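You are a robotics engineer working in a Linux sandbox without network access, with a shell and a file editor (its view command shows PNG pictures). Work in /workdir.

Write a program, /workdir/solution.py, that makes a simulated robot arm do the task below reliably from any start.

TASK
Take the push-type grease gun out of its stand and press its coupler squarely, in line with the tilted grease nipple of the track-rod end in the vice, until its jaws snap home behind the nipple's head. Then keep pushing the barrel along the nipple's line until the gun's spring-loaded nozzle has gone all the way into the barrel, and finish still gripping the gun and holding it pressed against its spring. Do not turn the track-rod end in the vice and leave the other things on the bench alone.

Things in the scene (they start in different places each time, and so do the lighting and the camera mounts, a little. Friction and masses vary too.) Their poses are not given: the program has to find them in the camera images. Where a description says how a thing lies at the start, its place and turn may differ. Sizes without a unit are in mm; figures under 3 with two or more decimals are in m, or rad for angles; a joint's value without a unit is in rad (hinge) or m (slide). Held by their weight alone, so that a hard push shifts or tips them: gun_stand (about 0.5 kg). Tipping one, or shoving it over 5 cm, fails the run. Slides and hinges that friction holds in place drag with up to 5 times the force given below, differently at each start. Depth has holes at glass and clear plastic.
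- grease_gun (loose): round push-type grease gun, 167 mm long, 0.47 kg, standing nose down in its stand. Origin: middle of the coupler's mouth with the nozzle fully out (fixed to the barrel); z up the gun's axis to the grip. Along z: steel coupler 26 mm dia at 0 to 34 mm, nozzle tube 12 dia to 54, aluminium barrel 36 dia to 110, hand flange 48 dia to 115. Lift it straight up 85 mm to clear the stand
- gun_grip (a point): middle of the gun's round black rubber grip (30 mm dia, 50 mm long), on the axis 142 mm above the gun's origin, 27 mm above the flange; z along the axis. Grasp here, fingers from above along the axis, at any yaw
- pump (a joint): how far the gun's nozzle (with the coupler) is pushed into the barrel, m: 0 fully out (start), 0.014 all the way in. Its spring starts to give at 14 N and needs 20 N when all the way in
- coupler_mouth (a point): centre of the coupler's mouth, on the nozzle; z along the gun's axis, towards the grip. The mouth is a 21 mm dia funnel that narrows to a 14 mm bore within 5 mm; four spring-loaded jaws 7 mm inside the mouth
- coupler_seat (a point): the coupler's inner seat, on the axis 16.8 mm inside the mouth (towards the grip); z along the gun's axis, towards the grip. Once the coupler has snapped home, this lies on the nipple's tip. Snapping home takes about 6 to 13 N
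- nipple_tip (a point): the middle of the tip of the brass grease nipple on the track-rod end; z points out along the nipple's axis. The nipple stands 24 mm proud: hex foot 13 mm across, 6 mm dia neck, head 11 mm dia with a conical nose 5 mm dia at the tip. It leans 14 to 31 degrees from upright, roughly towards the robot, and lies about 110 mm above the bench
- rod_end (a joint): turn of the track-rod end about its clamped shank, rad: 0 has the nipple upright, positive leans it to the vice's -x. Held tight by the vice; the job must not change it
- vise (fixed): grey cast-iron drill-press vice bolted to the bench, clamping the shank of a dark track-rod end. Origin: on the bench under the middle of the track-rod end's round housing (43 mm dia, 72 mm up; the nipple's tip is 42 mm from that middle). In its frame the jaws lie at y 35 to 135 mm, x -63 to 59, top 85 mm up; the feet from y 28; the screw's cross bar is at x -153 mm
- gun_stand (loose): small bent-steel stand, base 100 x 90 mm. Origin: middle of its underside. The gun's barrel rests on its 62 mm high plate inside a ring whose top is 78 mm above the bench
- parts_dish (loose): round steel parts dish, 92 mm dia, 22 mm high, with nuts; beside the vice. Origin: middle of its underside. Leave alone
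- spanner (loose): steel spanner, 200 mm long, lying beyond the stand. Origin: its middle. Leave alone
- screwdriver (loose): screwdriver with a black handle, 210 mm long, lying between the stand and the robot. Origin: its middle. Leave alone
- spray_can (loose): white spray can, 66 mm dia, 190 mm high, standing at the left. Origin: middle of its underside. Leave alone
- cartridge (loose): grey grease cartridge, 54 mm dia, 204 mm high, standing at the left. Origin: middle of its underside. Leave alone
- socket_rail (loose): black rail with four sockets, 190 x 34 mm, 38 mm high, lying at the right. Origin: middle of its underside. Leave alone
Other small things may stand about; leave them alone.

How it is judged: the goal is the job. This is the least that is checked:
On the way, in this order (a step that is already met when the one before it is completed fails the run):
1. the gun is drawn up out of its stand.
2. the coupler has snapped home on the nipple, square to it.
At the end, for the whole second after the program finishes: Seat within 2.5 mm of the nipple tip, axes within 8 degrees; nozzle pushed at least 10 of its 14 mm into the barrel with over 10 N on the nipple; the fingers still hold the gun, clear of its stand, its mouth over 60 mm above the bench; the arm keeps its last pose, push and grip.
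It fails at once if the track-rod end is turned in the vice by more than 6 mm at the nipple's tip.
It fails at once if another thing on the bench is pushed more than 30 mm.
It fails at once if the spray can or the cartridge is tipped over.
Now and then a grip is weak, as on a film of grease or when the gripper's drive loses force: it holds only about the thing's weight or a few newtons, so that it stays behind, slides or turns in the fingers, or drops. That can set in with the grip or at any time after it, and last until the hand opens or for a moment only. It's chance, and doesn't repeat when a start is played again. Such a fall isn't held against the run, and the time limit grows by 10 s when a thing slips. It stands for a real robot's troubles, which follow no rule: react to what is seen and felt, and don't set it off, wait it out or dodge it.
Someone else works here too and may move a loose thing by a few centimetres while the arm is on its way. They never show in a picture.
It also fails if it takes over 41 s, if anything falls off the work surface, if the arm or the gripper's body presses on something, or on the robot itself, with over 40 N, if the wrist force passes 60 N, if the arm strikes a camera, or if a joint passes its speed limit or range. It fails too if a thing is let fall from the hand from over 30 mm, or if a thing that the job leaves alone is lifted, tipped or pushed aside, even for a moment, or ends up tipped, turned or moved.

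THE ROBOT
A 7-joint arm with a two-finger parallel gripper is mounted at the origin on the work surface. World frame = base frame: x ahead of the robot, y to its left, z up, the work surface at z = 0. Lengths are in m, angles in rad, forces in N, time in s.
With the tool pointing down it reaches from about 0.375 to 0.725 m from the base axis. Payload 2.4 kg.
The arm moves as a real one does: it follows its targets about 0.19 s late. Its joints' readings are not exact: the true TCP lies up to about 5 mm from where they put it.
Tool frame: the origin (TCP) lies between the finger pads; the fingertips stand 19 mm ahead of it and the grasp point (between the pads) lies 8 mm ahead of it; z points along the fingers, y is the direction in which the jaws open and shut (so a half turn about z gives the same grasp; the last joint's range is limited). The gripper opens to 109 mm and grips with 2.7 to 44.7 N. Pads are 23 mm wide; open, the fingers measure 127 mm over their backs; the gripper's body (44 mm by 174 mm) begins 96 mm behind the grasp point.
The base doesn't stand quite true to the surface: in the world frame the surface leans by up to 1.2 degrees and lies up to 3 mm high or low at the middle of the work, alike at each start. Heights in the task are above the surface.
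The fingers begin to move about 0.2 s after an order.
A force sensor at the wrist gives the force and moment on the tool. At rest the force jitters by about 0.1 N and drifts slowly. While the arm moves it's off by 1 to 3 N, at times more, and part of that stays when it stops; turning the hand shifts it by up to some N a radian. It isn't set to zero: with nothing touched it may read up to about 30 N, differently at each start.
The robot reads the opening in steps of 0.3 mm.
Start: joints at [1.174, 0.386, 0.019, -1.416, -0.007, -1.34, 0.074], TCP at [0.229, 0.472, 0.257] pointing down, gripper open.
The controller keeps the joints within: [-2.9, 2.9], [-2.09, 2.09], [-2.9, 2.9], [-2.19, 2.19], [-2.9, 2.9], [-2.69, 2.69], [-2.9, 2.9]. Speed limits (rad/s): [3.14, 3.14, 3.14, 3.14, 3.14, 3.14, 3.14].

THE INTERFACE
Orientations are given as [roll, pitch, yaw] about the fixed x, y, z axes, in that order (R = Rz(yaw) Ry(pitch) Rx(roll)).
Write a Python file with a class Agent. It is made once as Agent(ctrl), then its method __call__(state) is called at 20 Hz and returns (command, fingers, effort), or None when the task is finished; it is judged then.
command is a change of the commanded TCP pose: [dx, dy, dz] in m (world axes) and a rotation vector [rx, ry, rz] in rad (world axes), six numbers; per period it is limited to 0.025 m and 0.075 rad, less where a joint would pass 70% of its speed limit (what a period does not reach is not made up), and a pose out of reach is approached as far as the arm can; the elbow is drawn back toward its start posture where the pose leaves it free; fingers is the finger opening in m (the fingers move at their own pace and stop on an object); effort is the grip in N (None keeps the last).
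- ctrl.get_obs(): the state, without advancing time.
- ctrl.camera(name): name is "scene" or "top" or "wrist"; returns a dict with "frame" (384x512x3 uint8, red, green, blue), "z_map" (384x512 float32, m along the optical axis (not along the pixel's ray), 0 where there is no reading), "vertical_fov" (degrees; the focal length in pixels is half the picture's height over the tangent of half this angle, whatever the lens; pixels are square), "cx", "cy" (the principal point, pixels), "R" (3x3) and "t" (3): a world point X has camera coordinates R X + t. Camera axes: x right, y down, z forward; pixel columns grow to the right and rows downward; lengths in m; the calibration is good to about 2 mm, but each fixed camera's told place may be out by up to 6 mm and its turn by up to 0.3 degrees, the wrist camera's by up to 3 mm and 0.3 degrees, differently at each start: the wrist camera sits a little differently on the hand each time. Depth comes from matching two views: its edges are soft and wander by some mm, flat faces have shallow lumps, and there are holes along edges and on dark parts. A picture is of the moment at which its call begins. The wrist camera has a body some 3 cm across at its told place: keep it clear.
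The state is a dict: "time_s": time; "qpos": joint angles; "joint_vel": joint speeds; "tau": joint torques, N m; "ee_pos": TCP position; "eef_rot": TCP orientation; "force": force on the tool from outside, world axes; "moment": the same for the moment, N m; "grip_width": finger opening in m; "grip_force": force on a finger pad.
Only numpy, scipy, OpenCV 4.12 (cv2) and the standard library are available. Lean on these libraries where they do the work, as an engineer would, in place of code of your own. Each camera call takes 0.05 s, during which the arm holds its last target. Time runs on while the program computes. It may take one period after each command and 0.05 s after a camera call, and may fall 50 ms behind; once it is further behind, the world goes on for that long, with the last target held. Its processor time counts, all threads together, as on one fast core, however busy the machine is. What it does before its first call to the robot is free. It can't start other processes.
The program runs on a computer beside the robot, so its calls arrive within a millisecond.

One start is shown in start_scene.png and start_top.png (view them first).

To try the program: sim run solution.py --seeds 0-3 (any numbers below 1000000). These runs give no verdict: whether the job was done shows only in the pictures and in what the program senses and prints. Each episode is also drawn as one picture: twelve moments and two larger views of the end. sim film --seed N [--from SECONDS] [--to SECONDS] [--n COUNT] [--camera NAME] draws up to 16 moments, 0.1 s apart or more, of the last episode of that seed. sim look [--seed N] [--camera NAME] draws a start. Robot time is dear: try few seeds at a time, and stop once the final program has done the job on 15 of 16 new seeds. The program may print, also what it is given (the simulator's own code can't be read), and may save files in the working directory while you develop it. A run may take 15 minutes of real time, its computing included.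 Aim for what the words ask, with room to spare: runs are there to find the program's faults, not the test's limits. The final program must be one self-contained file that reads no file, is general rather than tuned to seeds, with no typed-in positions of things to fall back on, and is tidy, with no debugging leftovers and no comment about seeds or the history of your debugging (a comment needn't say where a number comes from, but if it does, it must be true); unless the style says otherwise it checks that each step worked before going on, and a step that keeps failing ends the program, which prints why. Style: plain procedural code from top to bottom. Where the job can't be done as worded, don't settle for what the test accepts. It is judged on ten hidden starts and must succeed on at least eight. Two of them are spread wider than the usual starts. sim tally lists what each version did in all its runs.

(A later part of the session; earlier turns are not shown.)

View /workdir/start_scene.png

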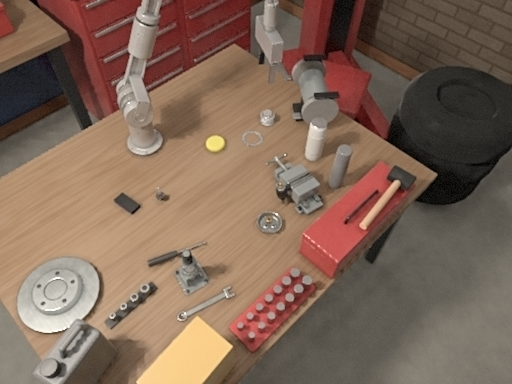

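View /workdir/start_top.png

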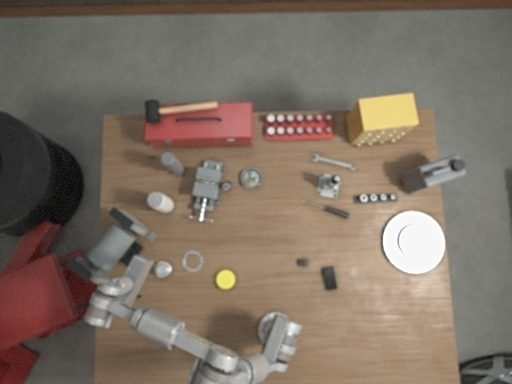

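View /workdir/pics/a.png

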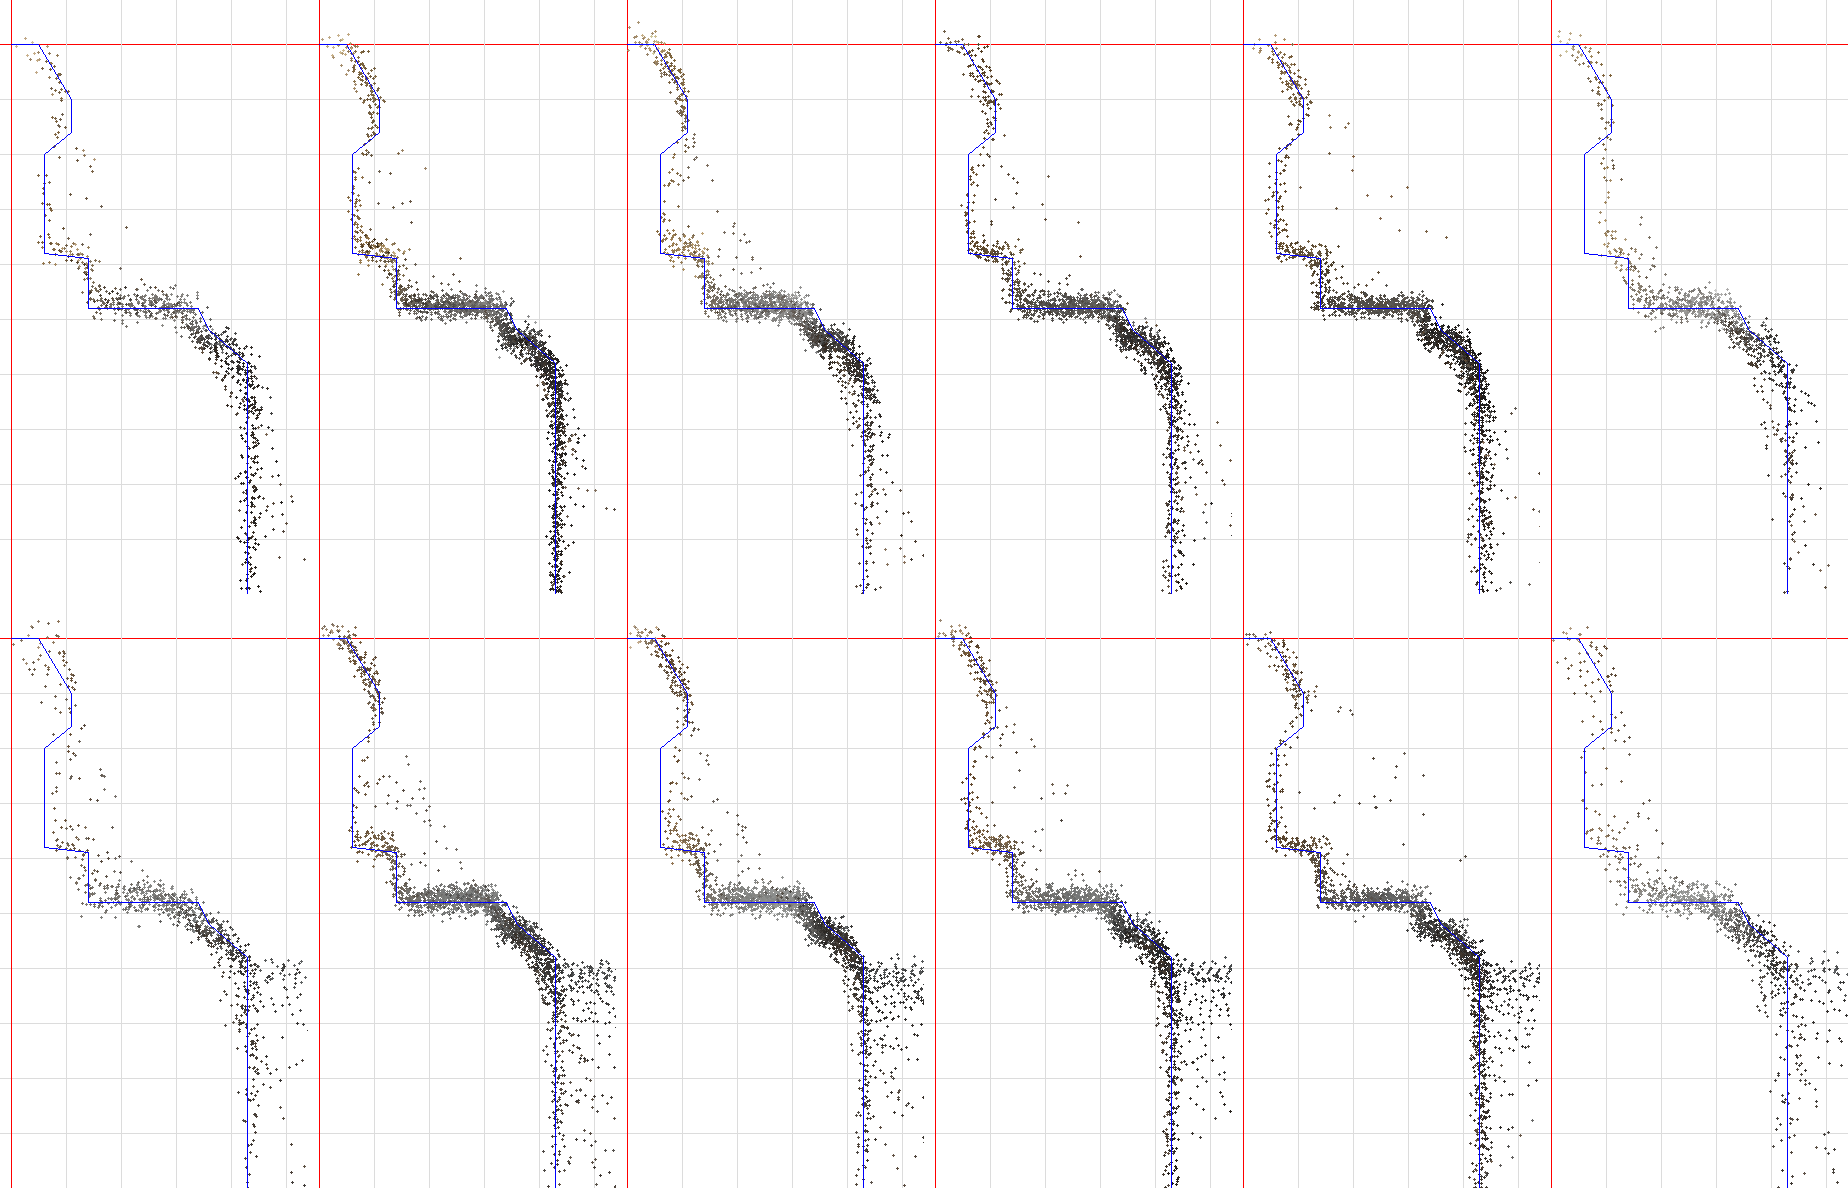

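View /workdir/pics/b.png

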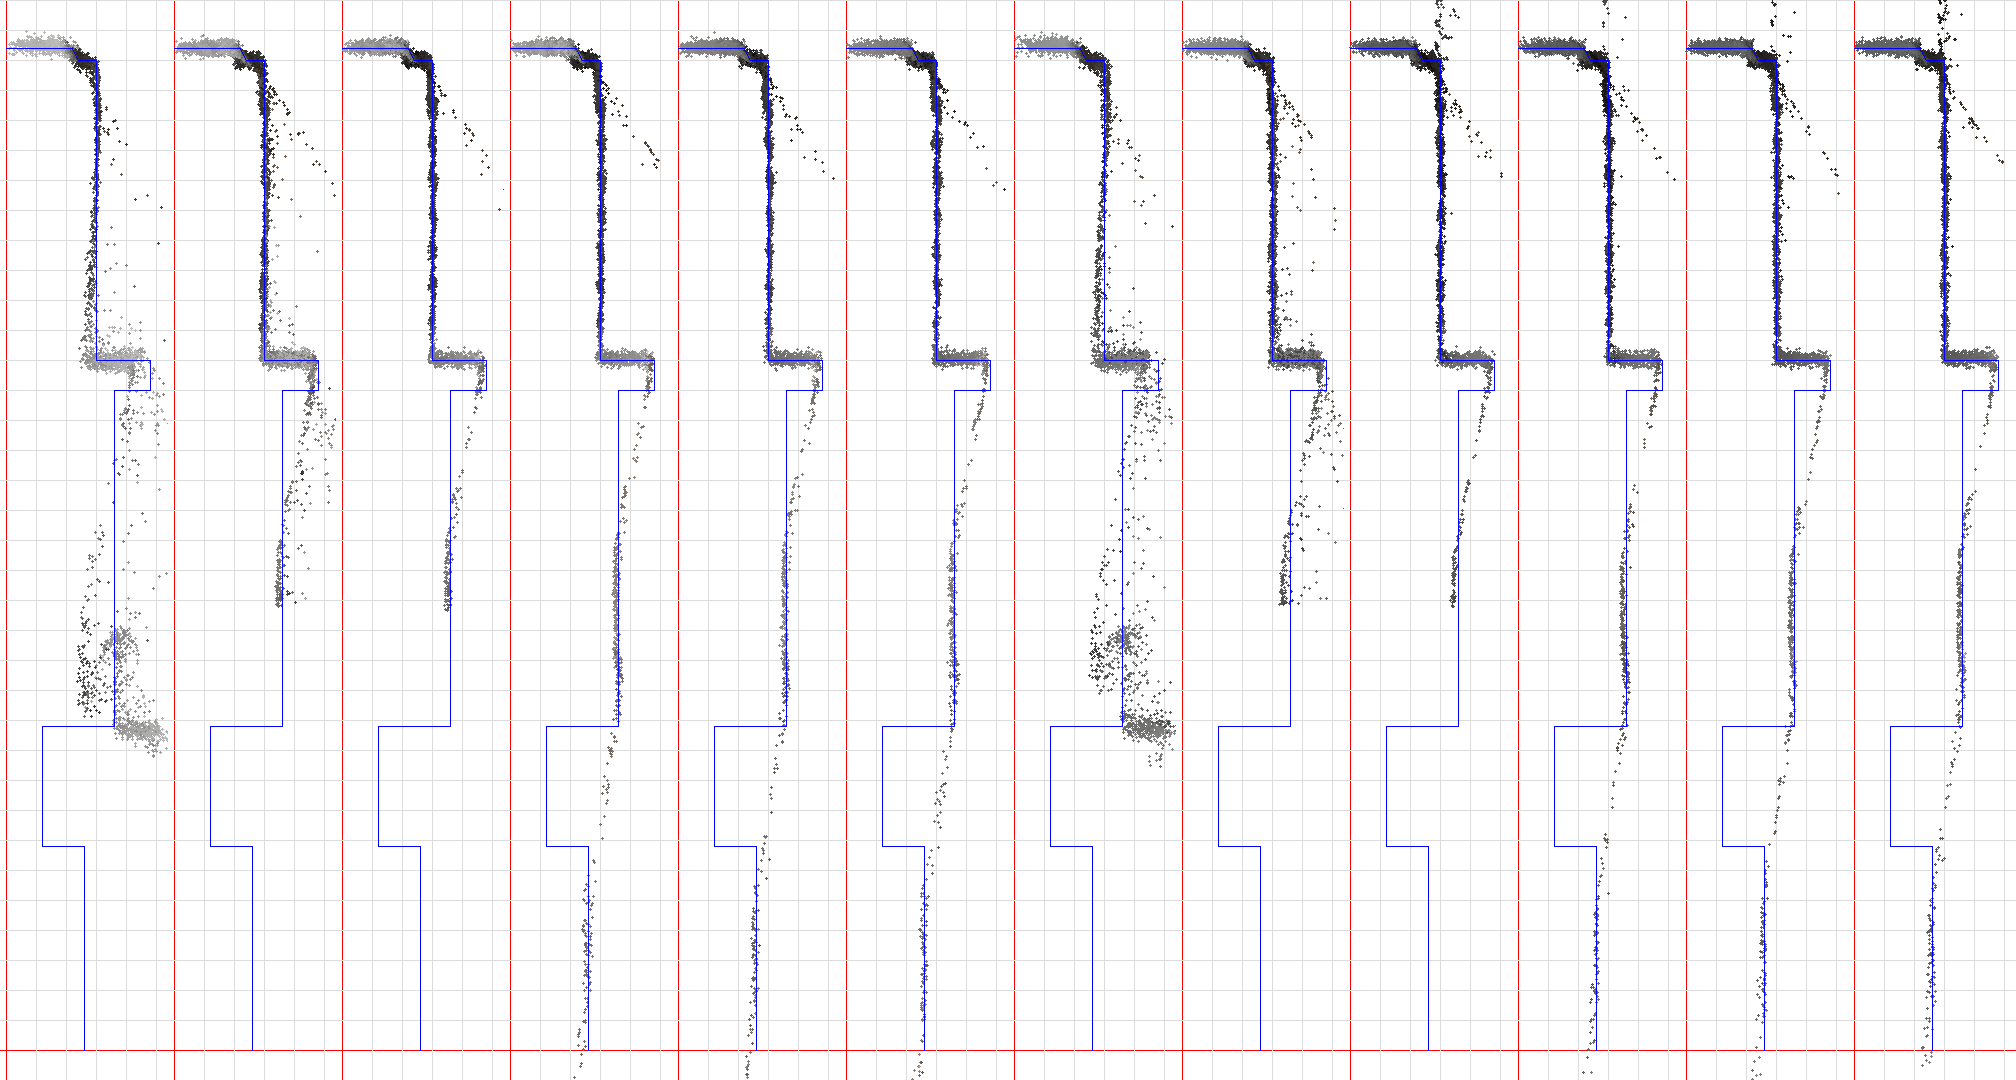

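```bash
cd /workdir; cat > solution.py <<'E'
"""Take the grease gun from its stand, snap it onto the nipple and press its nozzle home."""
from types import SimpleNamespace

import cv2
import numpy as np
from scipy import ndimage
from scipy.optimize import least_squares
from scipy.spatial.transform import Rotation

DT = 0.05
OPEN = 0.109
FULL_GRIP = 44.7

# Outlines (radius, height) of the two turned shapes that are fitted to depth pictures.
# The gun's heights count from its mouth, the rod end's from the nipple's tip.
GUN = 1e-3 * np.array([(0, 167), (11, 167), (12, 165), (15.5, 165), (15.5, 115), (24, 115), (24, 110),
                       (18, 110), (18, 54), (6, 54), (6, 34), (13, 34), (13, 0)])
ROD_END = 1e-3 * np.array([(0, 0), (2.5, 0), (5.5, -5), (5.5, -8), (3, -10), (3, -18.5), (7, -19), (7, -24),
                           (15.5, -24), (16.5, -26), (20, -28), (21.5, -31), (21.5, -50)])
GUN_LENGTH = 0.167
GUN_IN_STAND = 0.008
HOLD = 0.139
HOUSING_HEIGHT = 0.072
NIPPLE_REACH = 0.042
FULL_TRAVEL = 0.0168 + 0.014
PUSH = 27.0

CELL = 0.005
MAP_CORNER = np.array([0.1, -0.6])
MAP_SHAPE = (160, 240)


class Failure(Exception):
    """A step that cannot be made to work."""


def unit(v):
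    return v / np.linalg.norm(v)


def turn_onto(a, b):
    return Rotation.align_vectors([b], [a])[0]


def across(v, axis):
    return v - (v @ axis) * axis


# ---------------------------------------------------------------- seeing

def points_seen(ctrl, name):
    cam = ctrl.camera(name)
    depth = cam["z_map"]
    focal = depth.shape[0] / 2 / np.tan(np.radians(cam["vertical_fov"]) / 2)
    row, col = np.nonzero(depth)
    z = depth[row, col]
    local = np.column_stack([(col - cam["cx"]) * z / focal, (row - cam["cy"]) * z / focal, z])
    return (local - cam["t"]) @ cam["R"]


def fit_bench(points):
    reach = np.hypot(points[:, 0], points[:, 1])
    low = points[(reach > 0.2) & (reach < 0.8) & (points[:, 0] > 0.1) & (abs(points[:, 2]) < 0.03)][::3]
    design = np.column_stack([low[:, :2], np.ones(len(low))])
    keep = np.ones(len(low), bool)
    for tolerance in (0.012, 0.008, 0.005, 0.005):
        plane = np.linalg.lstsq(design[keep], low[keep, 2], rcond=None)[0]
        keep = abs(design @ plane - low[:, 2]) < tolerance
    up = unit(np.array([-plane[0], -plane[1], 1.0]))
    return SimpleNamespace(plane=plane, up=up, lean=turn_onto([0, 0, 1], up))


def height(bench, points):
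    return points[..., 2] - points[..., :2] @ bench.plane[:2] - bench.plane[2]


def above(bench, xy, h):
    return np.array([xy[0], xy[1], xy[:2] @ bench.plane[:2] + bench.plane[2] + h])


def height_map(bench, points):
    cells = np.round((points[:, :2] - MAP_CORNER) / CELL).astype(int)
    inside = (cells >= 0).all(1) & (cells < MAP_SHAPE).all(1)
    heights = np.full(MAP_SHAPE, -1, np.float32)
    np.maximum.at(heights, tuple(cells[inside].T), height(bench, points[inside]).astype(np.float32))
    return np.maximum(np.where(heights < -0.5, ndimage.median_filter(heights, 3), heights), 0)


def share(mask, kernel):
    return cv2.filter2D(mask.astype(np.float32), -1, (kernel / kernel.sum()).astype(np.float32))


def best_cell(score):
    cell = np.unravel_index(score.argmax(), score.shape)
    return score[cell], MAP_CORNER + CELL * np.array(cell)


def find_vice(heights):
    level, low = (heights > 0.065) & (heights < 0.12), heights < 0.055
    gx, gy = CELL * np.mgrid[-36:37, -36:37]
    radius = np.hypot(gx, gy)
    housing = 0.5 * share(level, radius < 0.019)
    matches = []
    for yaw in np.radians(np.arange(-75, 76, 5)):
        x, y = np.cos(yaw) * gx + np.sin(yaw) * gy, np.cos(yaw) * gy - np.sin(yaw) * gx
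        off_jaws = np.maximum(abs(x + 0.002) - 0.061, abs(y - 0.085) - 0.05)
        round_jaws = (off_jaws > 0.005) & (off_jaws < 0.02) & (radius > 0.045)
        round_housing = (radius > 0.028) & (radius < 0.045) & (y < 0.015)
        clear = round_jaws / round_jaws.sum() + 0.5 * round_housing / round_housing.sum()
        matches.append((*best_cell(housing + share(level, off_jaws < -0.003) + 1.5 * share(low, clear)), yaw))
    score, xy, yaw = max(matches, key=lambda match: match[0])
    if score < 2.5:
        raise Failure("the vice is not to be seen")
    return xy, yaw


def find_standing_gun(heights):
    radius = CELL * np.hypot(*np.mgrid[-9:10, -9:10])
    score, xy = best_cell(share((heights > 0.15) & (heights < 0.19), radius < 0.011)
                          + share(heights < 0.135, (radius > 0.026) & (radius < 0.04)))
    return xy if score > 1.6 else None


def outline_distance(points, origin, axis, outline):
    z = (points - origin) @ axis
    r = np.linalg.norm(points - origin - z[:, None] * axis, axis=1)
    dr, dz = r[:, None] - outline[:-1, 0], z[:, None] - outline[:-1, 1]
    er, ez = np.diff(outline, axis=0).T
    along = np.clip((dr * er + dz * ez) / (er * er + ez * ez), 0, 1)
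    return np.sqrt(((dr - along * er) ** 2 + (dz - along * ez) ** 2).min(1))


def fit_outline(points, origin, axis, outline, free_axis=True):
    points = points[::1 + len(points) // 3000]
    for gate in (0.008, 0.004, 0.0025):
        near = points[outline_distance(points, origin, axis, outline) < gate]
        if len(near) < 100:
            return None
        near = near[::1 + len(near) // 1000]
        pivot = (near.mean(0) - origin) @ axis
        sideways = np.linalg.svd(axis[None])[2][1:3 if free_axis else 1]

        def moved(x):
            new_axis = unit(axis + 0.02 * x[3:] @ sideways)
            return origin + 1e-3 * x[:3] + pivot * (axis - new_axis), new_axis

        result = least_squares(lambda x: 1e3 * outline_distance(near, *moved(x), outline),
                               np.zeros(3 + len(sideways)), loss="soft_l1", f_scale=0.5, max_nfev=10, ftol=1e-3)
        origin, axis = moved(result.x)
    print('   fit', len(near), np.median(result.fun))
    return (origin, axis) if np.median(result.fun) < 0.85 else None


def fit_nipple(points, tip, axis, free_axis=True):
    near = points[np.linalg.norm(points - (tip - 0.022 * axis), axis=1) < 0.038]
    return fit_outline(near, tip, axis, ROD_END, free_axis)


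def in_tool(arm, points):
    pos, rot = tool_pose(arm)
    return (points - pos) @ rot.as_matrix()


def jaw_middle(arm, points):
    x, y, z = in_tool(arm, points).T
    pads = (abs(x) < 0.008) & (abs(z + 0.01) < 0.02) & (abs(abs(y) - OPEN / 2) < 0.008)
    return (np.median(y[pads & (y > 0)]) + np.median(y[pads & (y < 0)])) / 2


def fit_held_gun(arm, points, mouth, axis):
    local = in_tool(arm, points)
    local = local[(abs(local[:, 1] - arm.middle) < 0.012) & (abs(local[:, 0]) < 0.09)
                  & (local[:, 2] > -0.045) & (local[:, 2] < 0.2)]
    return fit_outline(local, mouth, axis, GUN)


# ---------------------------------------------------------------- moving

def tool_pose(arm):
    return arm.state["ee_pos"], Rotation.from_euler("xyz", arm.state["eef_rot"])


def hand_down(bench, yaw):
    return bench.lean * Rotation.from_euler("xyz", [np.pi, 0, yaw])


def step(arm, pos, rot):
    command = np.concatenate([pos - arm.pos, (rot * arm.rot.inv()).as_rotvec()])
    arm.pos, arm.rot = pos, rot
    arm.state = yield command, arm.fingers, arm.effort


def wait(arm, seconds):
    for _ in range(round(seconds / DT)):
        yield from step(arm, arm.pos, arm.rot)


def move(arm, pos, rot, speed=0.42, turn_speed=1.3, accel=1.2):
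    start_pos, start_rot = arm.pos, arm.rot
    turn = (rot * start_rot.inv()).as_rotvec()
    length, angle = np.linalg.norm(pos - start_pos), np.linalg.norm(turn)
    seconds = max(1.5 * length / speed, 1.5 * angle / turn_speed, np.sqrt(6 * length / accel), 0.2)
    for t in np.linspace(0, 1, int(seconds / DT) + 2)[1:]:
        s = t * t * (3 - 2 * t)
        yield from step(arm, start_pos + s * (pos - start_pos), Rotation.from_rotvec(s * turn) * start_rot)


def settle(arm):
    yield from wait(arm, 0.3)
    for _ in range(12):
        if abs(arm.state["joint_vel"]).max() < 0.03:
            break
        yield from wait(arm, DT)
    arm.pos, arm.rot = tool_pose(arm)


def rest_force(arm):
    readings = []
    for _ in range(4):
        yield from wait(arm, DT)
        readings.append(arm.state["force"])
    return np.mean(readings, axis=0)


def look(arm):
    arm.state = arm.ctrl.get_obs()
    return points_seen(arm.ctrl, "wrist")


# ---------------------------------------------------------------- the steps of the job

def measure_nipple(arm, bench, vice_xy, vice_yaw, hand_yaw):
    housing = above(bench, vice_xy, HOUSING_HEIGHT)
    lean = (bench.lean * Rotation.from_euler("yz", [-0.39, vice_yaw])).apply([0, 0, 1])
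    yield from move(arm, above(bench, vice_xy, 0.27), hand_down(bench, hand_yaw))
    for level in (0.2, 0.17, 0.22):
        yield from move(arm, above(bench, vice_xy + 0.03 * lean[:2], level), arm.rot)
        yield from settle(arm)
        points = look(arm)
        near = points[np.linalg.norm(points - housing - 0.03 * lean, axis=1) < 0.032]
        if len(near) > 100:
            tip = near[np.argsort(near @ lean)[-10:]].mean(0)
            nipple = fit_nipple(points, tip, lean)
            if nipple and nipple[1] @ lean > np.cos(0.35):
                return nipple
    raise Failure("the nipple is not to be seen")


def take_gun(arm, bench, gun_xy, hand_yaw):
    rot = hand_down(bench, hand_yaw)
    offset = rot.apply([0, arm.middle, 0])
    yield from move(arm, above(bench, gun_xy, 0.235), rot)
    yield from settle(arm)
    points = look(arm)
    gun_xy = find_standing_gun(height_map(bench, points[::2]))
    if gun_xy is None:
        raise Failure("no gun")
    mouth = above(bench, gun_xy, GUN_IN_STAND + GUN_LENGTH) - GUN_LENGTH * bench.up
    for level in (0.2, HOLD, HOLD, HOLD):
        near = points[(np.linalg.norm(points[:, :2] - mouth[:2], axis=1) < 0.035) & (height(bench, points) > 0.11)]
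        mouth = fit_outline(near, mouth, bench.up, GUN, free_axis=False)[0]
        goal = mouth + level * bench.up - offset
        print('gun', mouth, (goal - arm.pos) * 1e3)
        if level == HOLD and np.linalg.norm(goal - arm.pos) < 0.0015:
            break
        yield from move(arm, goal, rot, speed=0.2)
        yield from settle(arm)
        points = look(arm)
    empty = yield from rest_force(arm)
    arm.fingers = 0.0
    yield from wait(arm, 0.95)
    yield from move(arm, arm.pos + 0.14 * bench.up, rot, speed=0.16, accel=0.5)
    yield from settle(arm)
    print('weight', arm.state['force'] - empty, arm.state['grip_width'])
    return fit_held_gun(arm, look(arm), np.array([0, arm.middle, HOLD]), np.array([0, 0, -1.0]))


def aim(rot, gun, mouth_goal, axis):
    rot = turn_onto(rot.apply(gun[1]), axis) * rot
    return mouth_goal - rot.apply(gun[0]), rot


def press(arm, gun, tip, axis):
    zero = yield from rest_force(arm)
    arm.pos, arm.rot = tool_pose(arm)
    start = arm.pos
    gap = (arm.pos + arm.rot.apply(gun[0]) - tip) @ axis
    steady = 0
    for _ in range(160):
        force = arm.state["force"] - zero
        push, side = force @ axis, across(force, axis)
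        depth = (start - arm.state["ee_pos"]) @ axis - gap
        ordered = (start - arm.pos) @ axis - gap
        print('P %.2f d %.1f o %.1f F %.1f' % (arm.state['time_s'], depth * 1e3, ordered * 1e3, push), arm.rot.inv().apply(side).round(1), (1e3 * arm.rot.inv().apply(across(arm.state['ee_pos'] - start, axis))).round(1), (1e3 * arm.rot.inv().apply(across(arm.pos - start, axis))).round(1))
        if push > 22.5 or steady:
            speed = 1.2e-4 * (PUSH - push)
            steady += 1
        elif ordered < 0.002:
            speed = 0.025
        elif ordered < FULL_TRAVEL - 0.002:
            speed = 0.012
        else:
            speed = 0.003
        if steady > 30:
            break
        give = 4e-4 * side * max(0.0, 1 - 1.0 / max(np.linalg.norm(side), 1e-6))
        yield from step(arm, arm.pos + DT * (give - speed * axis), arm.rot)
    for _ in range(4):
        yield from wait(arm, 0.25)
        print('hold', (arm.state["force"] - zero) @ axis)
    print(fit_held_gun(arm, look(arm), *gun))


def job(ctrl, state):
    arm = SimpleNamespace(ctrl=ctrl, state=state, fingers=OPEN, effort=FULL_GRIP)
    arm.pos, arm.rot = tool_pose(arm)
    arm.middle = jaw_middle(arm, look(arm))

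    points = points_seen(ctrl, "top")
    bench = fit_bench(points)
    heights = height_map(bench, points)
    vice_xy, vice_yaw = find_vice(heights)
    gun_xy = find_standing_gun(heights)
    skew = vice_yaw - np.arctan2(vice_xy[1], vice_xy[0])
    hand_yaw = vice_yaw + (np.pi / 2 if skew < 0.3 else -np.pi / 2)
    print('mid', arm.middle, vice_xy, vice_yaw, gun_xy, skew)

    tip, axis = yield from measure_nipple(arm, bench, vice_xy, vice_yaw, hand_yaw)
    print('nipple', tip, axis, np.degrees(np.arccos(axis @ bench.up)), arm.state['time_s'])
    yield from move(arm, above(bench, arm.pos, 0.235), arm.rot)
    bearing = np.arctan2(gun_xy[1], gun_xy[0])
    gun = yield from take_gun(arm, bench, gun_xy, np.clip(hand_yaw, bearing - 2.3, bearing + 2.3))
    print('held', gun, arm.state['time_s'])

    rot = turn_onto(bench.up, axis) * hand_down(bench, hand_yaw)
    yield from move(arm, *aim(rot, gun, tip + 0.03 * axis - rot.apply([0.022, 0, 0]), axis), accel=0.8)
    yield from settle(arm)
    points = look(arm)
    gun = fit_held_gun(arm, points, *gun)
    print('held', gun, arm.state['time_s'])
    new_tip, _ = fit_nipple(points, tip, axis, free_axis=False)
    print('tip shift', (new_tip - tip) * 1e3)
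    tip = new_tip
    yield from move(arm, *aim(rot, gun, tip + 0.01 * axis, axis))
    yield from settle(arm)
    yield from press(arm, gun, tip, axis)


class Agent:
    def __init__(self, ctrl):
        self.ctrl = ctrl
        self.steps = None

    def __call__(self, state):
        try:
            if self.steps is None:
                self.steps = job(self.ctrl, state)
                return next(self.steps)
            return self.steps.send(state)
        except StopIteration:
            return None
        except Failure as reason:
            print("Giving up:", reason)
            return None
E
cat > harness.py <<'E'

import pickle as _pk, os as _os
np.set_printoptions(precision=4, suppress=True, linewidth=200)
_Agent = Agent
class _Ctrl:
    def __init__(s, c): s.c = c; s.f = None
    def get_obs(s): return s.c.get_obs()
    def camera(s, n):
        st = s.c.get_obs(); c = s.c.camera(n); _pk.dump(('cam', n, st, c), s.f); s.f.flush(); return c
class Agent(_Agent):
    def __init__(s, ctrl): super().__init__(_Ctrl(ctrl))
    def __call__(s, st):
        if s.ctrl.f is None:
            name = '/workdir/d/r_%d.pkl' % int(abs(st['force'][0]) * 1e4); print('log', name); s.ctrl.f = open(name, 'wb')
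        out = super().__call__(st)
        _pk.dump(('st', st, out), s.ctrl.f); s.ctrl.f.flush()
        return out
E
cat solution.py harness.py > dev.py; sim run dev.py --seeds 0-1
```

```text
seed 0: ran (23.47 s, 0.12 s of it while the program computed)
  peaks (forces smoothed over 0.04 s; joint_speed as a share of its limit): {'wrist_N': 24.0, 'joint_speed': 0.43}
  printed:
    log /workdir/d/r_52262.pkl
    mid 0.0004972515807156568 [0.52 0.09] -0.4363323129985824 [ 0.58 -0.2 ] -0.6077114393880902
       fit 824 0.39051913127459775
    nipple [0.5038 0.1005 0.1149] [-0.432   0.197   0.8801] 29.457952704510106 3.475
       fit 431 0.38643415790357016
    gun [ 0.5852 -0.1965  0.0102] [  7.155    1.2752 -26.6684]
       fit 448 0.41132203862892774
    gun [ 0.5855 -0.1967  0.0101] [  0.0914   0.5122 -62.1931]
       fit 787 0.3567149930932684
    gun [ 0.5859 -0.1967  0.01  ] [ 0.5594  0.2033 -0.0569]
    weight [-0.1784 -0.1901 -5.1461] 0.029325000000000004
       fit 771 0.35227144610779426
    held (array([0.0015, 0.0007, 0.1374]), array([-0.0078, -0.0014, -1.    ])) 10.675
       fit 774 0.32702008453857484
    held (array([0.0013, 0.0007, 0.1374]), array([-0.0064, -0.0031, -1.    ])) 13.275
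       fit 993 0.5318906059867332
    tip shift [ 0.3408 -0.0923  0.2656]
    P 14.82 d -10.4 o -10.4 F 0.1 [ 0.1  0.  -0. ] [0. 0. 0.] [0. 0. 0.]
    P 14.88 d -10.4 o -9.1 F 0.0 [-0.  0.  0.] [-0. -0.  0.] [-0.  0.  0.]
    P 14.93 d -10.3 o -7.9 F -0.1 [-0.1  0.1  0. ] [ 0. -0. -0.] [-0.  0.  0.]
    P 14.97 d -9.9 o -6.6 F 0.2 [ 0.1 -0.3 -0. ] [ 0.1  0.  -0. ] [-0.  0. -0.]
    P 15.03 d -9.3 o -5.4 F 0.1 [-0.2 -0.2  0. ] [ 0.3  0.1 -0. ] [-0.  0.  0.]
    P 15.07 d -8.5 o -4.1 F 0.6 [-0.  0.  0.] [ 0.5  0.2 -0. ] [-0.  0. -0.]
    P 15.12 d -7.6 o -2.9 F 0.6 [ 0.1 -0.5  0. ] [ 0.9  0.3 -0. ] [-0.  0. -0.]
    P 15.18 d -6.6 o -1.6 F 0.6 [ 0.2  0.  -0. ] [ 1.2  0.7 -0. ] [-0.  0.  0.]
    P 15.22 d -5.6 o -0.4 F 0.5 [ 0.6  0.5 -0. ] [ 1.5  1.  -0. ] [-0.  0.  0.]
    P 15.28 d -4.2 o 0.9 F -0.2 [ 0.2  0.2 -0. ] [ 1.1  0.8 -0. ] [-0.  0.  0.]
    P 15.32 d -2.8 o 2.1 F -0.1 [ 0.1 -0.5  0. ] [ 0.8  0.6 -0. ] [-0.  0. -0.]
    P 15.38 d -1.5 o 2.7 F -0.2 [-0.2  0.4  0. ] [ 0.6  0.4 -0. ] [-0. -0. -0.]
    P 15.43 d -0.2 o 3.3 F -0.1 [ 0.4  0.6 -0. ] [ 0.4  0.3 -0. ] [-0. -0.  0.]
    P 15.47 d 0.9 o 3.9 F -0.1 [-0.  -0.1  0. ] [ 0.3  0.3 -0. ] [-0. -0.  0.]
    P 15.53 d 1.8 o 4.5 F -0.2 [-0.2 -0.2  0. ] [ 0.2  0.2 -0. ] [-0. -0. -0.]
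    P 15.57 d 2.6 o 5.1 F 0.2 [-0.4  0.5  0. ] [ 0.2  0.1 -0. ] [-0. -0.  0.]
    P 15.62 d 3.3 o 5.7 F -0.3 [ 0.8  0.8 -0. ] [ 0.2  0.1 -0. ] [-0. -0.  0.]
    P 15.68 d 4.0 o 6.3 F -0.4 [ 0.6  0.8 -0. ] [ 0.2  0.1 -0. ] [ 0.  0. -0.]
    P 15.72 d 4.6 o 6.9 F -0.1 [ 0.7  0.7 -0. ] [ 0.1  0.  -0. ] [ 0.  0. -0.]
    P 15.78 d 5.3 o 7.5 F -0.3 [ 0.6 -0.  -0. ] [ 0.1  0.1 -0. ] [ 0.  0. -0.]
    P 15.82 d 5.9 o 8.1 F -0.1 [ 0.3 -0.1 -0. ] [ 0.1  0.  -0. ] [ 0.  0. -0.]
    P 15.88 d 6.5 o 8.7 F 0.2 [ 0.3  0.  -0. ] [ 0.  0. -0.] [ 0.  0. -0.]
    P 15.93 d 7.1 o 9.3 F -0.4 [ 0.7 -0.3 -0. ] [ 0.1 -0.  -0. ] [ 0.  0. -0.]
    P 15.97 d 7.7 o 9.9 F 0.1 [ 0.8 -0.3 -0. ] [ 0. -0. -0.] [ 0.  0. -0.]
    P 16.02 d 8.3 o 10.5 F 0.2 [ 0.   0.3 -0. ] [ 0.  -0.1 -0. ] [ 0.  0. -0.]
    P 16.07 d 8.9 o 11.1 F 0.8 [ 0.2 -0.2 -0. ] [-0.  -0.2  0. ] [ 0.  0. -0.]
    P 16.12 d 9.5 o 11.7 F 2.8 [ 0.  -0.7  0. ] [-0.  -0.3  0. ] [ 0.  0. -0.]
    P 16.18 d 9.8 o 12.3 F 6.2 [-0.5 -1.   0. ] [ 0.1 -0.2 -0. ] [ 0.  0. -0.]
    P 16.23 d 10.1 o 12.9 F 8.1 [-0.6 -1.   0. ] [ 0.4 -0.2 -0. ] [ 0. -0.  0.]
    P 16.27 d 10.5 o 13.5 F 9.0 [-0.8 -0.7  0. ] [ 0.6  0.  -0. ] [-0. -0.  0.]
    P 16.32 d 11.0 o 14.1 F 9.4 [-0.8 -0.8  0. ] [ 0.8  0.2 -0. ] [-0. -0.  0.]
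    P 16.38 d 11.5 o 14.7 F 10.0 [-1.2 -1.2  0. ] [ 0.9  0.3 -0. ] [-0. -0.  0.]
    P 16.43 d 12.0 o 15.3 F 11.3 [-1.1 -1.2  0. ] [ 1.1  0.3 -0. ] [-0. -0.  0.]
    P 16.48 d 12.6 o 15.9 F 10.0 [-0.2 -0.8  0. ] [ 1.2  0.4 -0. ] [-0. -0.  0.]
    P 16.52 d 13.5 o 16.5 F 3.9 [ 0.3 -0.1 -0. ] [ 1.   0.4 -0. ] [-0. -0.  0.]
    P 16.57 d 14.6 o 17.1 F 0.8 [ 0.4 -0.  -0. ] [ 0.7  0.2 -0. ] [-0. -0.  0.]
    P 16.62 d 16.1 o 17.7 F -5.2 [ 0.9 -1.1 -0. ] [ 0.  -0.1  0. ] [-0. -0.  0.]
    P 16.68 d 16.9 o 18.3 F -1.2 [ 0.8 -0.4 -0. ] [-0.6 -0.1  0. ] [-0. -0.  0.]
    P 16.73 d 17.2 o 18.9 F -0.4 [ 1.1 -0.9 -0. ] [-0.3 -0.3  0. ] [-0. -0.  0.]
    P 16.77 d 17.4 o 19.5 F 5.2 [ 0.  -0.9  0. ] [-0.2 -0.3  0. ] [-0. -0.  0.]
    P 16.82 d 17.5 o 20.1 F 9.9 [-0.5 -1.   0. ] [-0.  -0.2  0. ] [-0. -0.  0.]
    P 16.88 d 17.7 o 20.7 F 14.1 [-0.7 -1.2  0. ] [ 0.4 -0.2 -0. ] [-0. -0.  0.]
    P 16.93 d 17.8 o 21.3 F 15.0 [-1.1 -1.1  0. ] [ 0.8 -0.2 -0. ] [-0. -0.  0.]
    P 16.98 d 18.2 o 21.9 F 15.5 [-1.6 -1.7  0. ] [ 1.  -0.2 -0. ] [-0.  -0.1  0. ]
    P 17.02 d 18.7 o 22.5 F 16.1 [-1.6 -1.6  0. ] [ 1.1 -0.  -0. ] [-0.  -0.1  0. ]
    P 17.07 d 19.2 o 23.1 F 16.3 [-1.1 -1.5  0. ] [ 1.3 -0.  -0. ] [-0.1 -0.1  0. ]
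    P 17.12 d 19.7 o 23.7 F 16.9 [-1.4 -1.6  0. ] [ 1.3  0.  -0. ] [-0.1 -0.1  0. ]
    P 17.18 d 20.3 o 24.3 F 16.6 [-1.3 -1.9  0. ] [ 1.3  0.  -0. ] [-0.1 -0.1  0. ]
    P 17.23 d 20.8 o 24.9 F 16.5 [-1.7 -1.8  0. ] [ 1.3 -0.  -0. ] [-0.1 -0.1  0. ]
    P 17.27 d 21.4 o 25.5 F 16.7 [-1.5 -1.7  0. ] [ 1.4 -0.  -0. ] [-0.1 -0.2  0. ]
    P 17.32 d 22.0 o 26.1 F 17.0 [-1.7 -2.3  0. ] [ 1.4 -0.1 -0. ] [-0.1 -0.2  0. ]
    P 17.38 d 22.6 o 26.7 F 17.0 [-1.9 -1.9  0. ] [ 1.3 -0.  -0. ] [-0.2 -0.2  0. ]
    P 17.43 d 23.1 o 27.3 F 17.4 [-1.9 -2.2  0. ] [ 1.4 -0.1 -0. ] [-0.2 -0.2  0. ]
    P 17.48 d 23.7 o 27.9 F 17.5 [-1.6 -2.1  0. ] [ 1.4 -0.  -0. ] [-0.2 -0.3  0. ]
    P 17.52 d 24.3 o 28.5 F 17.7 [-1.7 -2.5  0. ] [ 1.4 -0.  -0. ] [-0.2 -0.3  0. ]
    P 17.57 d 24.8 o 29.1 F 17.9 [-1.9 -2.7  0. ] [ 1.4 -0.  -0. ] [-0.2 -0.3  0. ]
    P 17.62 d 25.4 o 29.3 F 18.0 [-1.6 -2.6  0. ] [ 1.3 -0.1 -0. ] [-0.3 -0.4  0. ]
    P 17.68 d 25.9 o 29.4 F 18.6 [-1.9 -2.6  0. ] [ 1.4 -0.1 -0. ] [-0.3 -0.4  0. ]
    P 17.73 d 26.4 o 29.6 F 18.9 [-1.7 -2.8  0. ] [ 1.4 -0.1 -0. ] [-0.3 -0.4  0. ]
    P 17.77 d 26.7 o 29.7 F 19.1 [-1.4 -2.4  0. ] [ 1.4 -0.1 -0. ] [-0.3 -0.5  0. ]
    P 17.82 d 26.9 o 29.9 F 19.2 [-1.5 -2.   0. ] [ 1.4 -0.1 -0. ] [-0.4 -0.5  0. ]
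    P 17.88 d 27.1 o 30.0 F 19.1 [-1.4 -2.4  0. ] [ 1.4 -0.1 -0. ] [-0.4 -0.5  0. ]
    P 17.93 d 27.3 o 30.2 F 19.4 [-1.4 -2.2  0. ] [ 1.3 -0.1 -0. ] [-0.4 -0.6  0. ]
    P 17.98 d 27.5 o 30.3 F 19.8 [-1.4 -2.2  0. ] [ 1.4 -0.1 -0. ] [-0.4 -0.6  0. ]
    P 18.02 d 27.6 o 30.5 F 19.6 [-1.5 -1.7  0. ] [ 1.3 -0.1 -0. ] [-0.4 -0.6  0. ]
    P 18.07 d 27.8 o 30.6 F 19.7 [-1.3 -1.8  0. ] [ 1.3 -0.1 -0. ] [-0.5 -0.6  0. ]
    P 18.12 d 27.9 o 30.8 F 19.7 [-1.4 -1.9  0. ] [ 1.3 -0.2 -0. ] [-0.5 -0.7  0. ]
    P 18.18 d 28.1 o 30.9 F 19.3 [-1.4 -1.9  0. ] [ 1.3 -0.2 -0. ] [-0.5 -0.7  0. ]
    P 18.23 d 28.2 o 31.1 F 19.7 [-2. -2.  0.] [ 1.3 -0.2 -0. ] [-0.5 -0.7  0. ]
    P 18.27 d 28.3 o 31.2 F 19.7 [-1.7 -2.2  0. ] [ 1.3 -0.2 -0. ] [-0.5 -0.7  0. ]
    P 18.32 d 28.5 o 31.4 F 19.8 [-1.8 -1.8  0. ] [ 1.3 -0.2 -0. ] [-0.5 -0.7  0. ]
    P 18.38 d 28.6 o 31.5 F 20.1 [-1.7 -2.   0. ] [ 1.3 -0.2 -0. ] [-0.6 -0.8  0. ]
    P 18.43 d 28.8 o 31.7 F 20.2 [-1.8 -2.   0. ] [ 1.3 -0.2 -0. ] [-0.6 -0.8  0. ]
    P 18.48 d 28.9 o 31.8 F 19.9 [-1.8 -1.8  0. ] [ 1.2 -0.2 -0. ] [-0.6 -0.8  0. ]
    P 18.52 d 29.0 o 32.0 F 20.3 [-1.9 -1.8  0. ] [ 1.3 -0.2 -0. ] [-0.6 -0.8  0. ]
    P 18.57 d 29.2 o 32.1 F 20.6 [-1.8 -1.8  0. ] [ 1.3 -0.2 -0. ] [-0.7 -0.9  0. ]
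    P 18.62 d 29.4 o 32.3 F 19.9 [-1.6 -2.4  0. ] [ 1.2 -0.2 -0. ] [-0.7 -0.9  0. ]
    P 18.68 d 29.5 o 32.4 F 20.3 [-1.6 -1.9  0. ] [ 1.3 -0.2 -0. ] [-0.7 -0.9  0. ]
    P 18.73 d 29.6 o 32.6 F 20.4 [-1.7 -2.3  0. ] [ 1.3 -0.2 -0. ] [-0.7 -0.9  0. ]
    P 18.77 d 29.8 o 32.7 F 20.4 [-1.8 -2.3  0. ] [ 1.2 -0.2 -0. ] [-0.7 -1.   0. ]
    P 18.82 d 29.9 o 32.9 F 20.4 [-1.6 -2.2  0. ] [ 1.2 -0.3 -0. ] [-0.8 -1.   0. ]
    P 18.88 d 30.1 o 33.0 F 20.4 [-1.8 -2.2  0. ] [ 1.2 -0.3 -0. ] [-0.8 -1.   0. ]
    P 18.93 d 30.2 o 33.2 F 20.4 [-1.8 -1.9  0. ] [ 1.2 -0.3 -0. ] [-0.8 -1.1  0. ]
    P 18.98 d 30.3 o 33.3 F 20.4 [-2.1 -2.2  0. ] [ 1.2 -0.2 -0. ] [-0.8 -1.1  0. ]
    P 19.02 d 30.5 o 33.5 F 20.3 [-2.  -1.9  0. ] [ 1.2 -0.3 -0. ] [-0.9 -1.1  0. ]
    P 19.07 d 30.6 o 33.6 F 20.4 [-2.1 -1.8  0. ] [ 1.2 -0.3 -0. ] [-0.9 -1.1  0. ]
    P 19.12 d 30.8 o 33.8 F 20.7 [-2.  -1.7  0. ] [ 1.2 -0.3 -0. ] [-0.9 -1.2  0. ]
    P 19.18 d 30.9 o 33.9 F 20.8 [-1.5 -2.   0. ] [ 1.2 -0.3 -0. ] [-0.9 -1.2  0. ]
    P 19.23 d 31.0 o 34.1 F 21.0 [-1.5 -1.7  0. ] [ 1.2 -0.3 -0. ] [-1.  -1.2  0. ]
    P 19.27 d 31.2 o 34.2 F 20.9 [-1.6 -2.1  0. ] [ 1.2 -0.3 -0. ] [-1.  -1.2  0. ]
    P 19.32 d 31.3 o 34.4 F 20.7 [-1.5 -2.1  0. ] [ 1.2 -0.3 -0. ] [-1.  -1.2  0. ]
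    P 19.38 d 31.4 o 34.5 F 20.8 [-1.9 -2.4  0. ] [ 1.1 -0.3 -0. ] [-1.  -1.3  0. ]
    P 19.43 d 31.6 o 34.7 F 20.9 [-1.6 -2.1  0. ] [ 1.1 -0.3 -0. ] [-1.  -1.3  0. ]
    P 19.48 d 31.7 o 34.8 F 20.8 [-1.7 -2.2  0. ] [ 1.1 -0.3 -0. ] [-1.1 -1.3  0. ]
    P 19.52 d 31.9 o 35.0 F 21.0 [-1.7 -1.7  0. ] [ 1.1 -0.3 -0. ] [-1.1 -1.4  0. ]
    P 19.57 d 31.9 o 35.1 F 22.4 [-1.3 -1.8  0. ] [ 1.2 -0.3 -0. ] [-1.1 -1.4  0. ]
    P 19.62 d 32.0 o 35.3 F 23.6 [-1.3 -2.   0. ] [ 1.2 -0.3 -0. ] [-1.1 -1.4  0. ]
    P 19.68 d 32.0 o 35.3 F 24.7 [-1.7 -2.2  0. ] [ 1.3 -0.4 -0. ] [-1.1 -1.4  0. ]
    P 19.73 d 32.0 o 35.3 F 25.8 [-1.7 -2.1  0. ] [ 1.4 -0.4 -0. ] [-1.1 -1.4  0. ]
    P 19.77 d 32.1 o 35.3 F 26.3 [-1.9 -2.2  0. ] [ 1.4 -0.4 -0. ] [-1.2 -1.5  0. ]
    P 19.82 d 32.1 o 35.3 F 26.6 [-1.9 -2.2  0. ] [ 1.5 -0.4 -0. ] [-1.2 -1.5  0. ]
    P 19.88 d 32.1 o 35.3 F 26.8 [-2.  -2.2  0. ] [ 1.5 -0.4 -0. ] [-1.2 -1.5  0. ]
    P 19.93 d 32.1 o 35.3 F 26.8 [-1.9 -1.9  0. ] [ 1.4 -0.4 -0. ] [-1.2 -1.6  0. ]
    P 19.98 d 32.1 o 35.3 F 26.7 [-2.  -1.9  0. ] [ 1.5 -0.4 -0. ] [-1.3 -1.6  0. ]
    P 20.02 d 32.1 o 35.3 F 27.0 [-1.8 -2.   0. ] [ 1.5 -0.4 -0. ] [-1.3 -1.6  0. ]
    P 20.07 d 32.1 o 35.3 F 26.9 [-1.7 -1.9  0. ] [ 1.5 -0.4 -0. ] [-1.3 -1.6  0. ]
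    P 20.12 d 32.1 o 35.3 F 27.0 [-1.8 -2.   0. ] [ 1.5 -0.4 -0. ] [-1.3 -1.7  0. ]
    P 20.18 d 32.1 o 35.3 F 26.9 [-1.6 -1.5  0. ] [ 1.5 -0.4 -0. ] [-1.4 -1.7  0. ]
    P 20.23 d 32.1 o 35.3 F 26.9 [-1.7 -2.   0. ] [ 1.4 -0.5 -0. ] [-1.4 -1.7  0. ]
    P 20.27 d 32.1 o 35.3 F 26.8 [-1.9 -1.8  0. ] [ 1.4 -0.4 -0. ] [-1.4 -1.7  0. ]
    P 20.32 d 32.1 o 35.3 F 26.7 [-1.5 -1.7  0. ] [ 1.4 -0.5 -0. ] [-1.4 -1.7  0. ]
    P 20.38 d 32.1 o 35.3 F 26.7 [-1.8 -1.7  0. ] [ 1.4 -0.5 -0. ] [-1.4 -1.8  0. ]
    P 20.43 d 32.1 o 35.3 F 26.5 [-1.9 -1.7  0. ] [ 1.4 -0.5 -0. ] [-1.5 -1.8  0. ]
    P 20.48 d 32.1 o 35.3 F 26.7 [-1.6 -1.4  0. ] [ 1.4 -0.5 -0. ] [-1.5 -1.8  0. ]
    P 20.52 d 32.1 o 35.3 F 26.8 [-1.6 -1.4  0. ] [ 1.4 -0.5 -0. ] [-1.5 -1.8  0. ]
    P 20.57 d 32.1 o 35.3 F 26.6 [-1.6 -1.3  0. ] [ 1.3 -0.5 -0. ] [-1.5 -1.8  0. ]
    P 20.62 d 32.1 o 35.3 F 26.7 [-1.4 -1.6  0. ] [ 1.3 -0.5 -0. ] [-1.5 -1.8  0. ]
    P 20.68 d 32.1 o 35.3 F 26.6 [-1.5 -1.4  0. ] [ 1.3 -0.5 -0. ] [-1.5 -1.9  0. ]
    P 20.73 d 32.1 o 35.3 F 26.8 [-1.4 -1.6  0. ] [ 1.3 -0.5 -0. ] [-1.6 -1.9  0. ]
    P 20.77 d 32.1 o 35.3 F 26.7 [-1.6 -1.4  0. ] [ 1.3 -0.5 -0. ] [-1.6 -1.9  0. ]
    P 20.82 d 32.1 o 35.3 F 26.9 [-1.7 -1.2  0. ] [ 1.3 -0.5 -0. ] [-1.6 -1.9  0. ]
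    P 20.88 d 32.1 o 35.3 F 26.8 [-1.6 -1.1  0. ] [ 1.3 -0.6 -0. ] [-1.6 -1.9  0. ]
    P 20.93 d 32.1 o 35.3 F 26.8 [-1.4 -1.4  0. ] [ 1.3 -0.5 -0. ] [-1.6 -1.9  0. ]
    P 20.98 d 32.1 o 35.3 F 26.7 [-1.5 -1.2  0. ] [ 1.3 -0.6 -0. ] [-1.6 -1.9  0. ]
    P 21.02 d 32.1 o 35.3 F 26.9 [-1.3 -1.3  0. ] [ 1.3 -0.6 -0. ] [-1.7 -2.   0. ]
    P 21.07 d 32.1 o 35.3 F 26.7 [-1.3 -1.1  0. ] [ 1.3 -0.6 -0. ] [-1.7 -2.   0. ]
    P 21.12 d 32.1 o 35.3 F 26.9 [-1.5 -1.2  0. ] [ 1.3 -0.6 -0. ] [-1.7 -2.   0. ]
    hold 27.609561115987713
    hold 27.626982059112308
    hold 27.646819426155293
    hold 28.464842472852666
       fit 777 0.3608903053085276
    (array([-0.0007,  0.0008,  0.1371]), array([ 0.0098, -0.003 , -0.9999]))
seed 1: ran (7.87 s, 0.07 s of it while the program computed)
  peaks (forces smoothed over 0.04 s; joint_speed as a share of its limit): {'wrist_N': 1.49, 'joint_speed': 0.27}
  printed:
    log /workdir/d/r_14278.pkl
    mid -0.0023099209012210076 [ 0.51  -0.185] 0.4363323129985824 [0.545 0.17 ] 0.784315915170416
       fit 849 0.43807716458994017
    nipple [ 0.5087 -0.1967  0.1156] [-0.2203 -0.1103  0.9692] 14.66509750104698 4.325
    Giving up: no gun
seed 0 drawn, picture: /workdir/pics/film_10_0.png
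seed 1 drawn, picture: /workdir/pics/film_10_1.png
2 run
```

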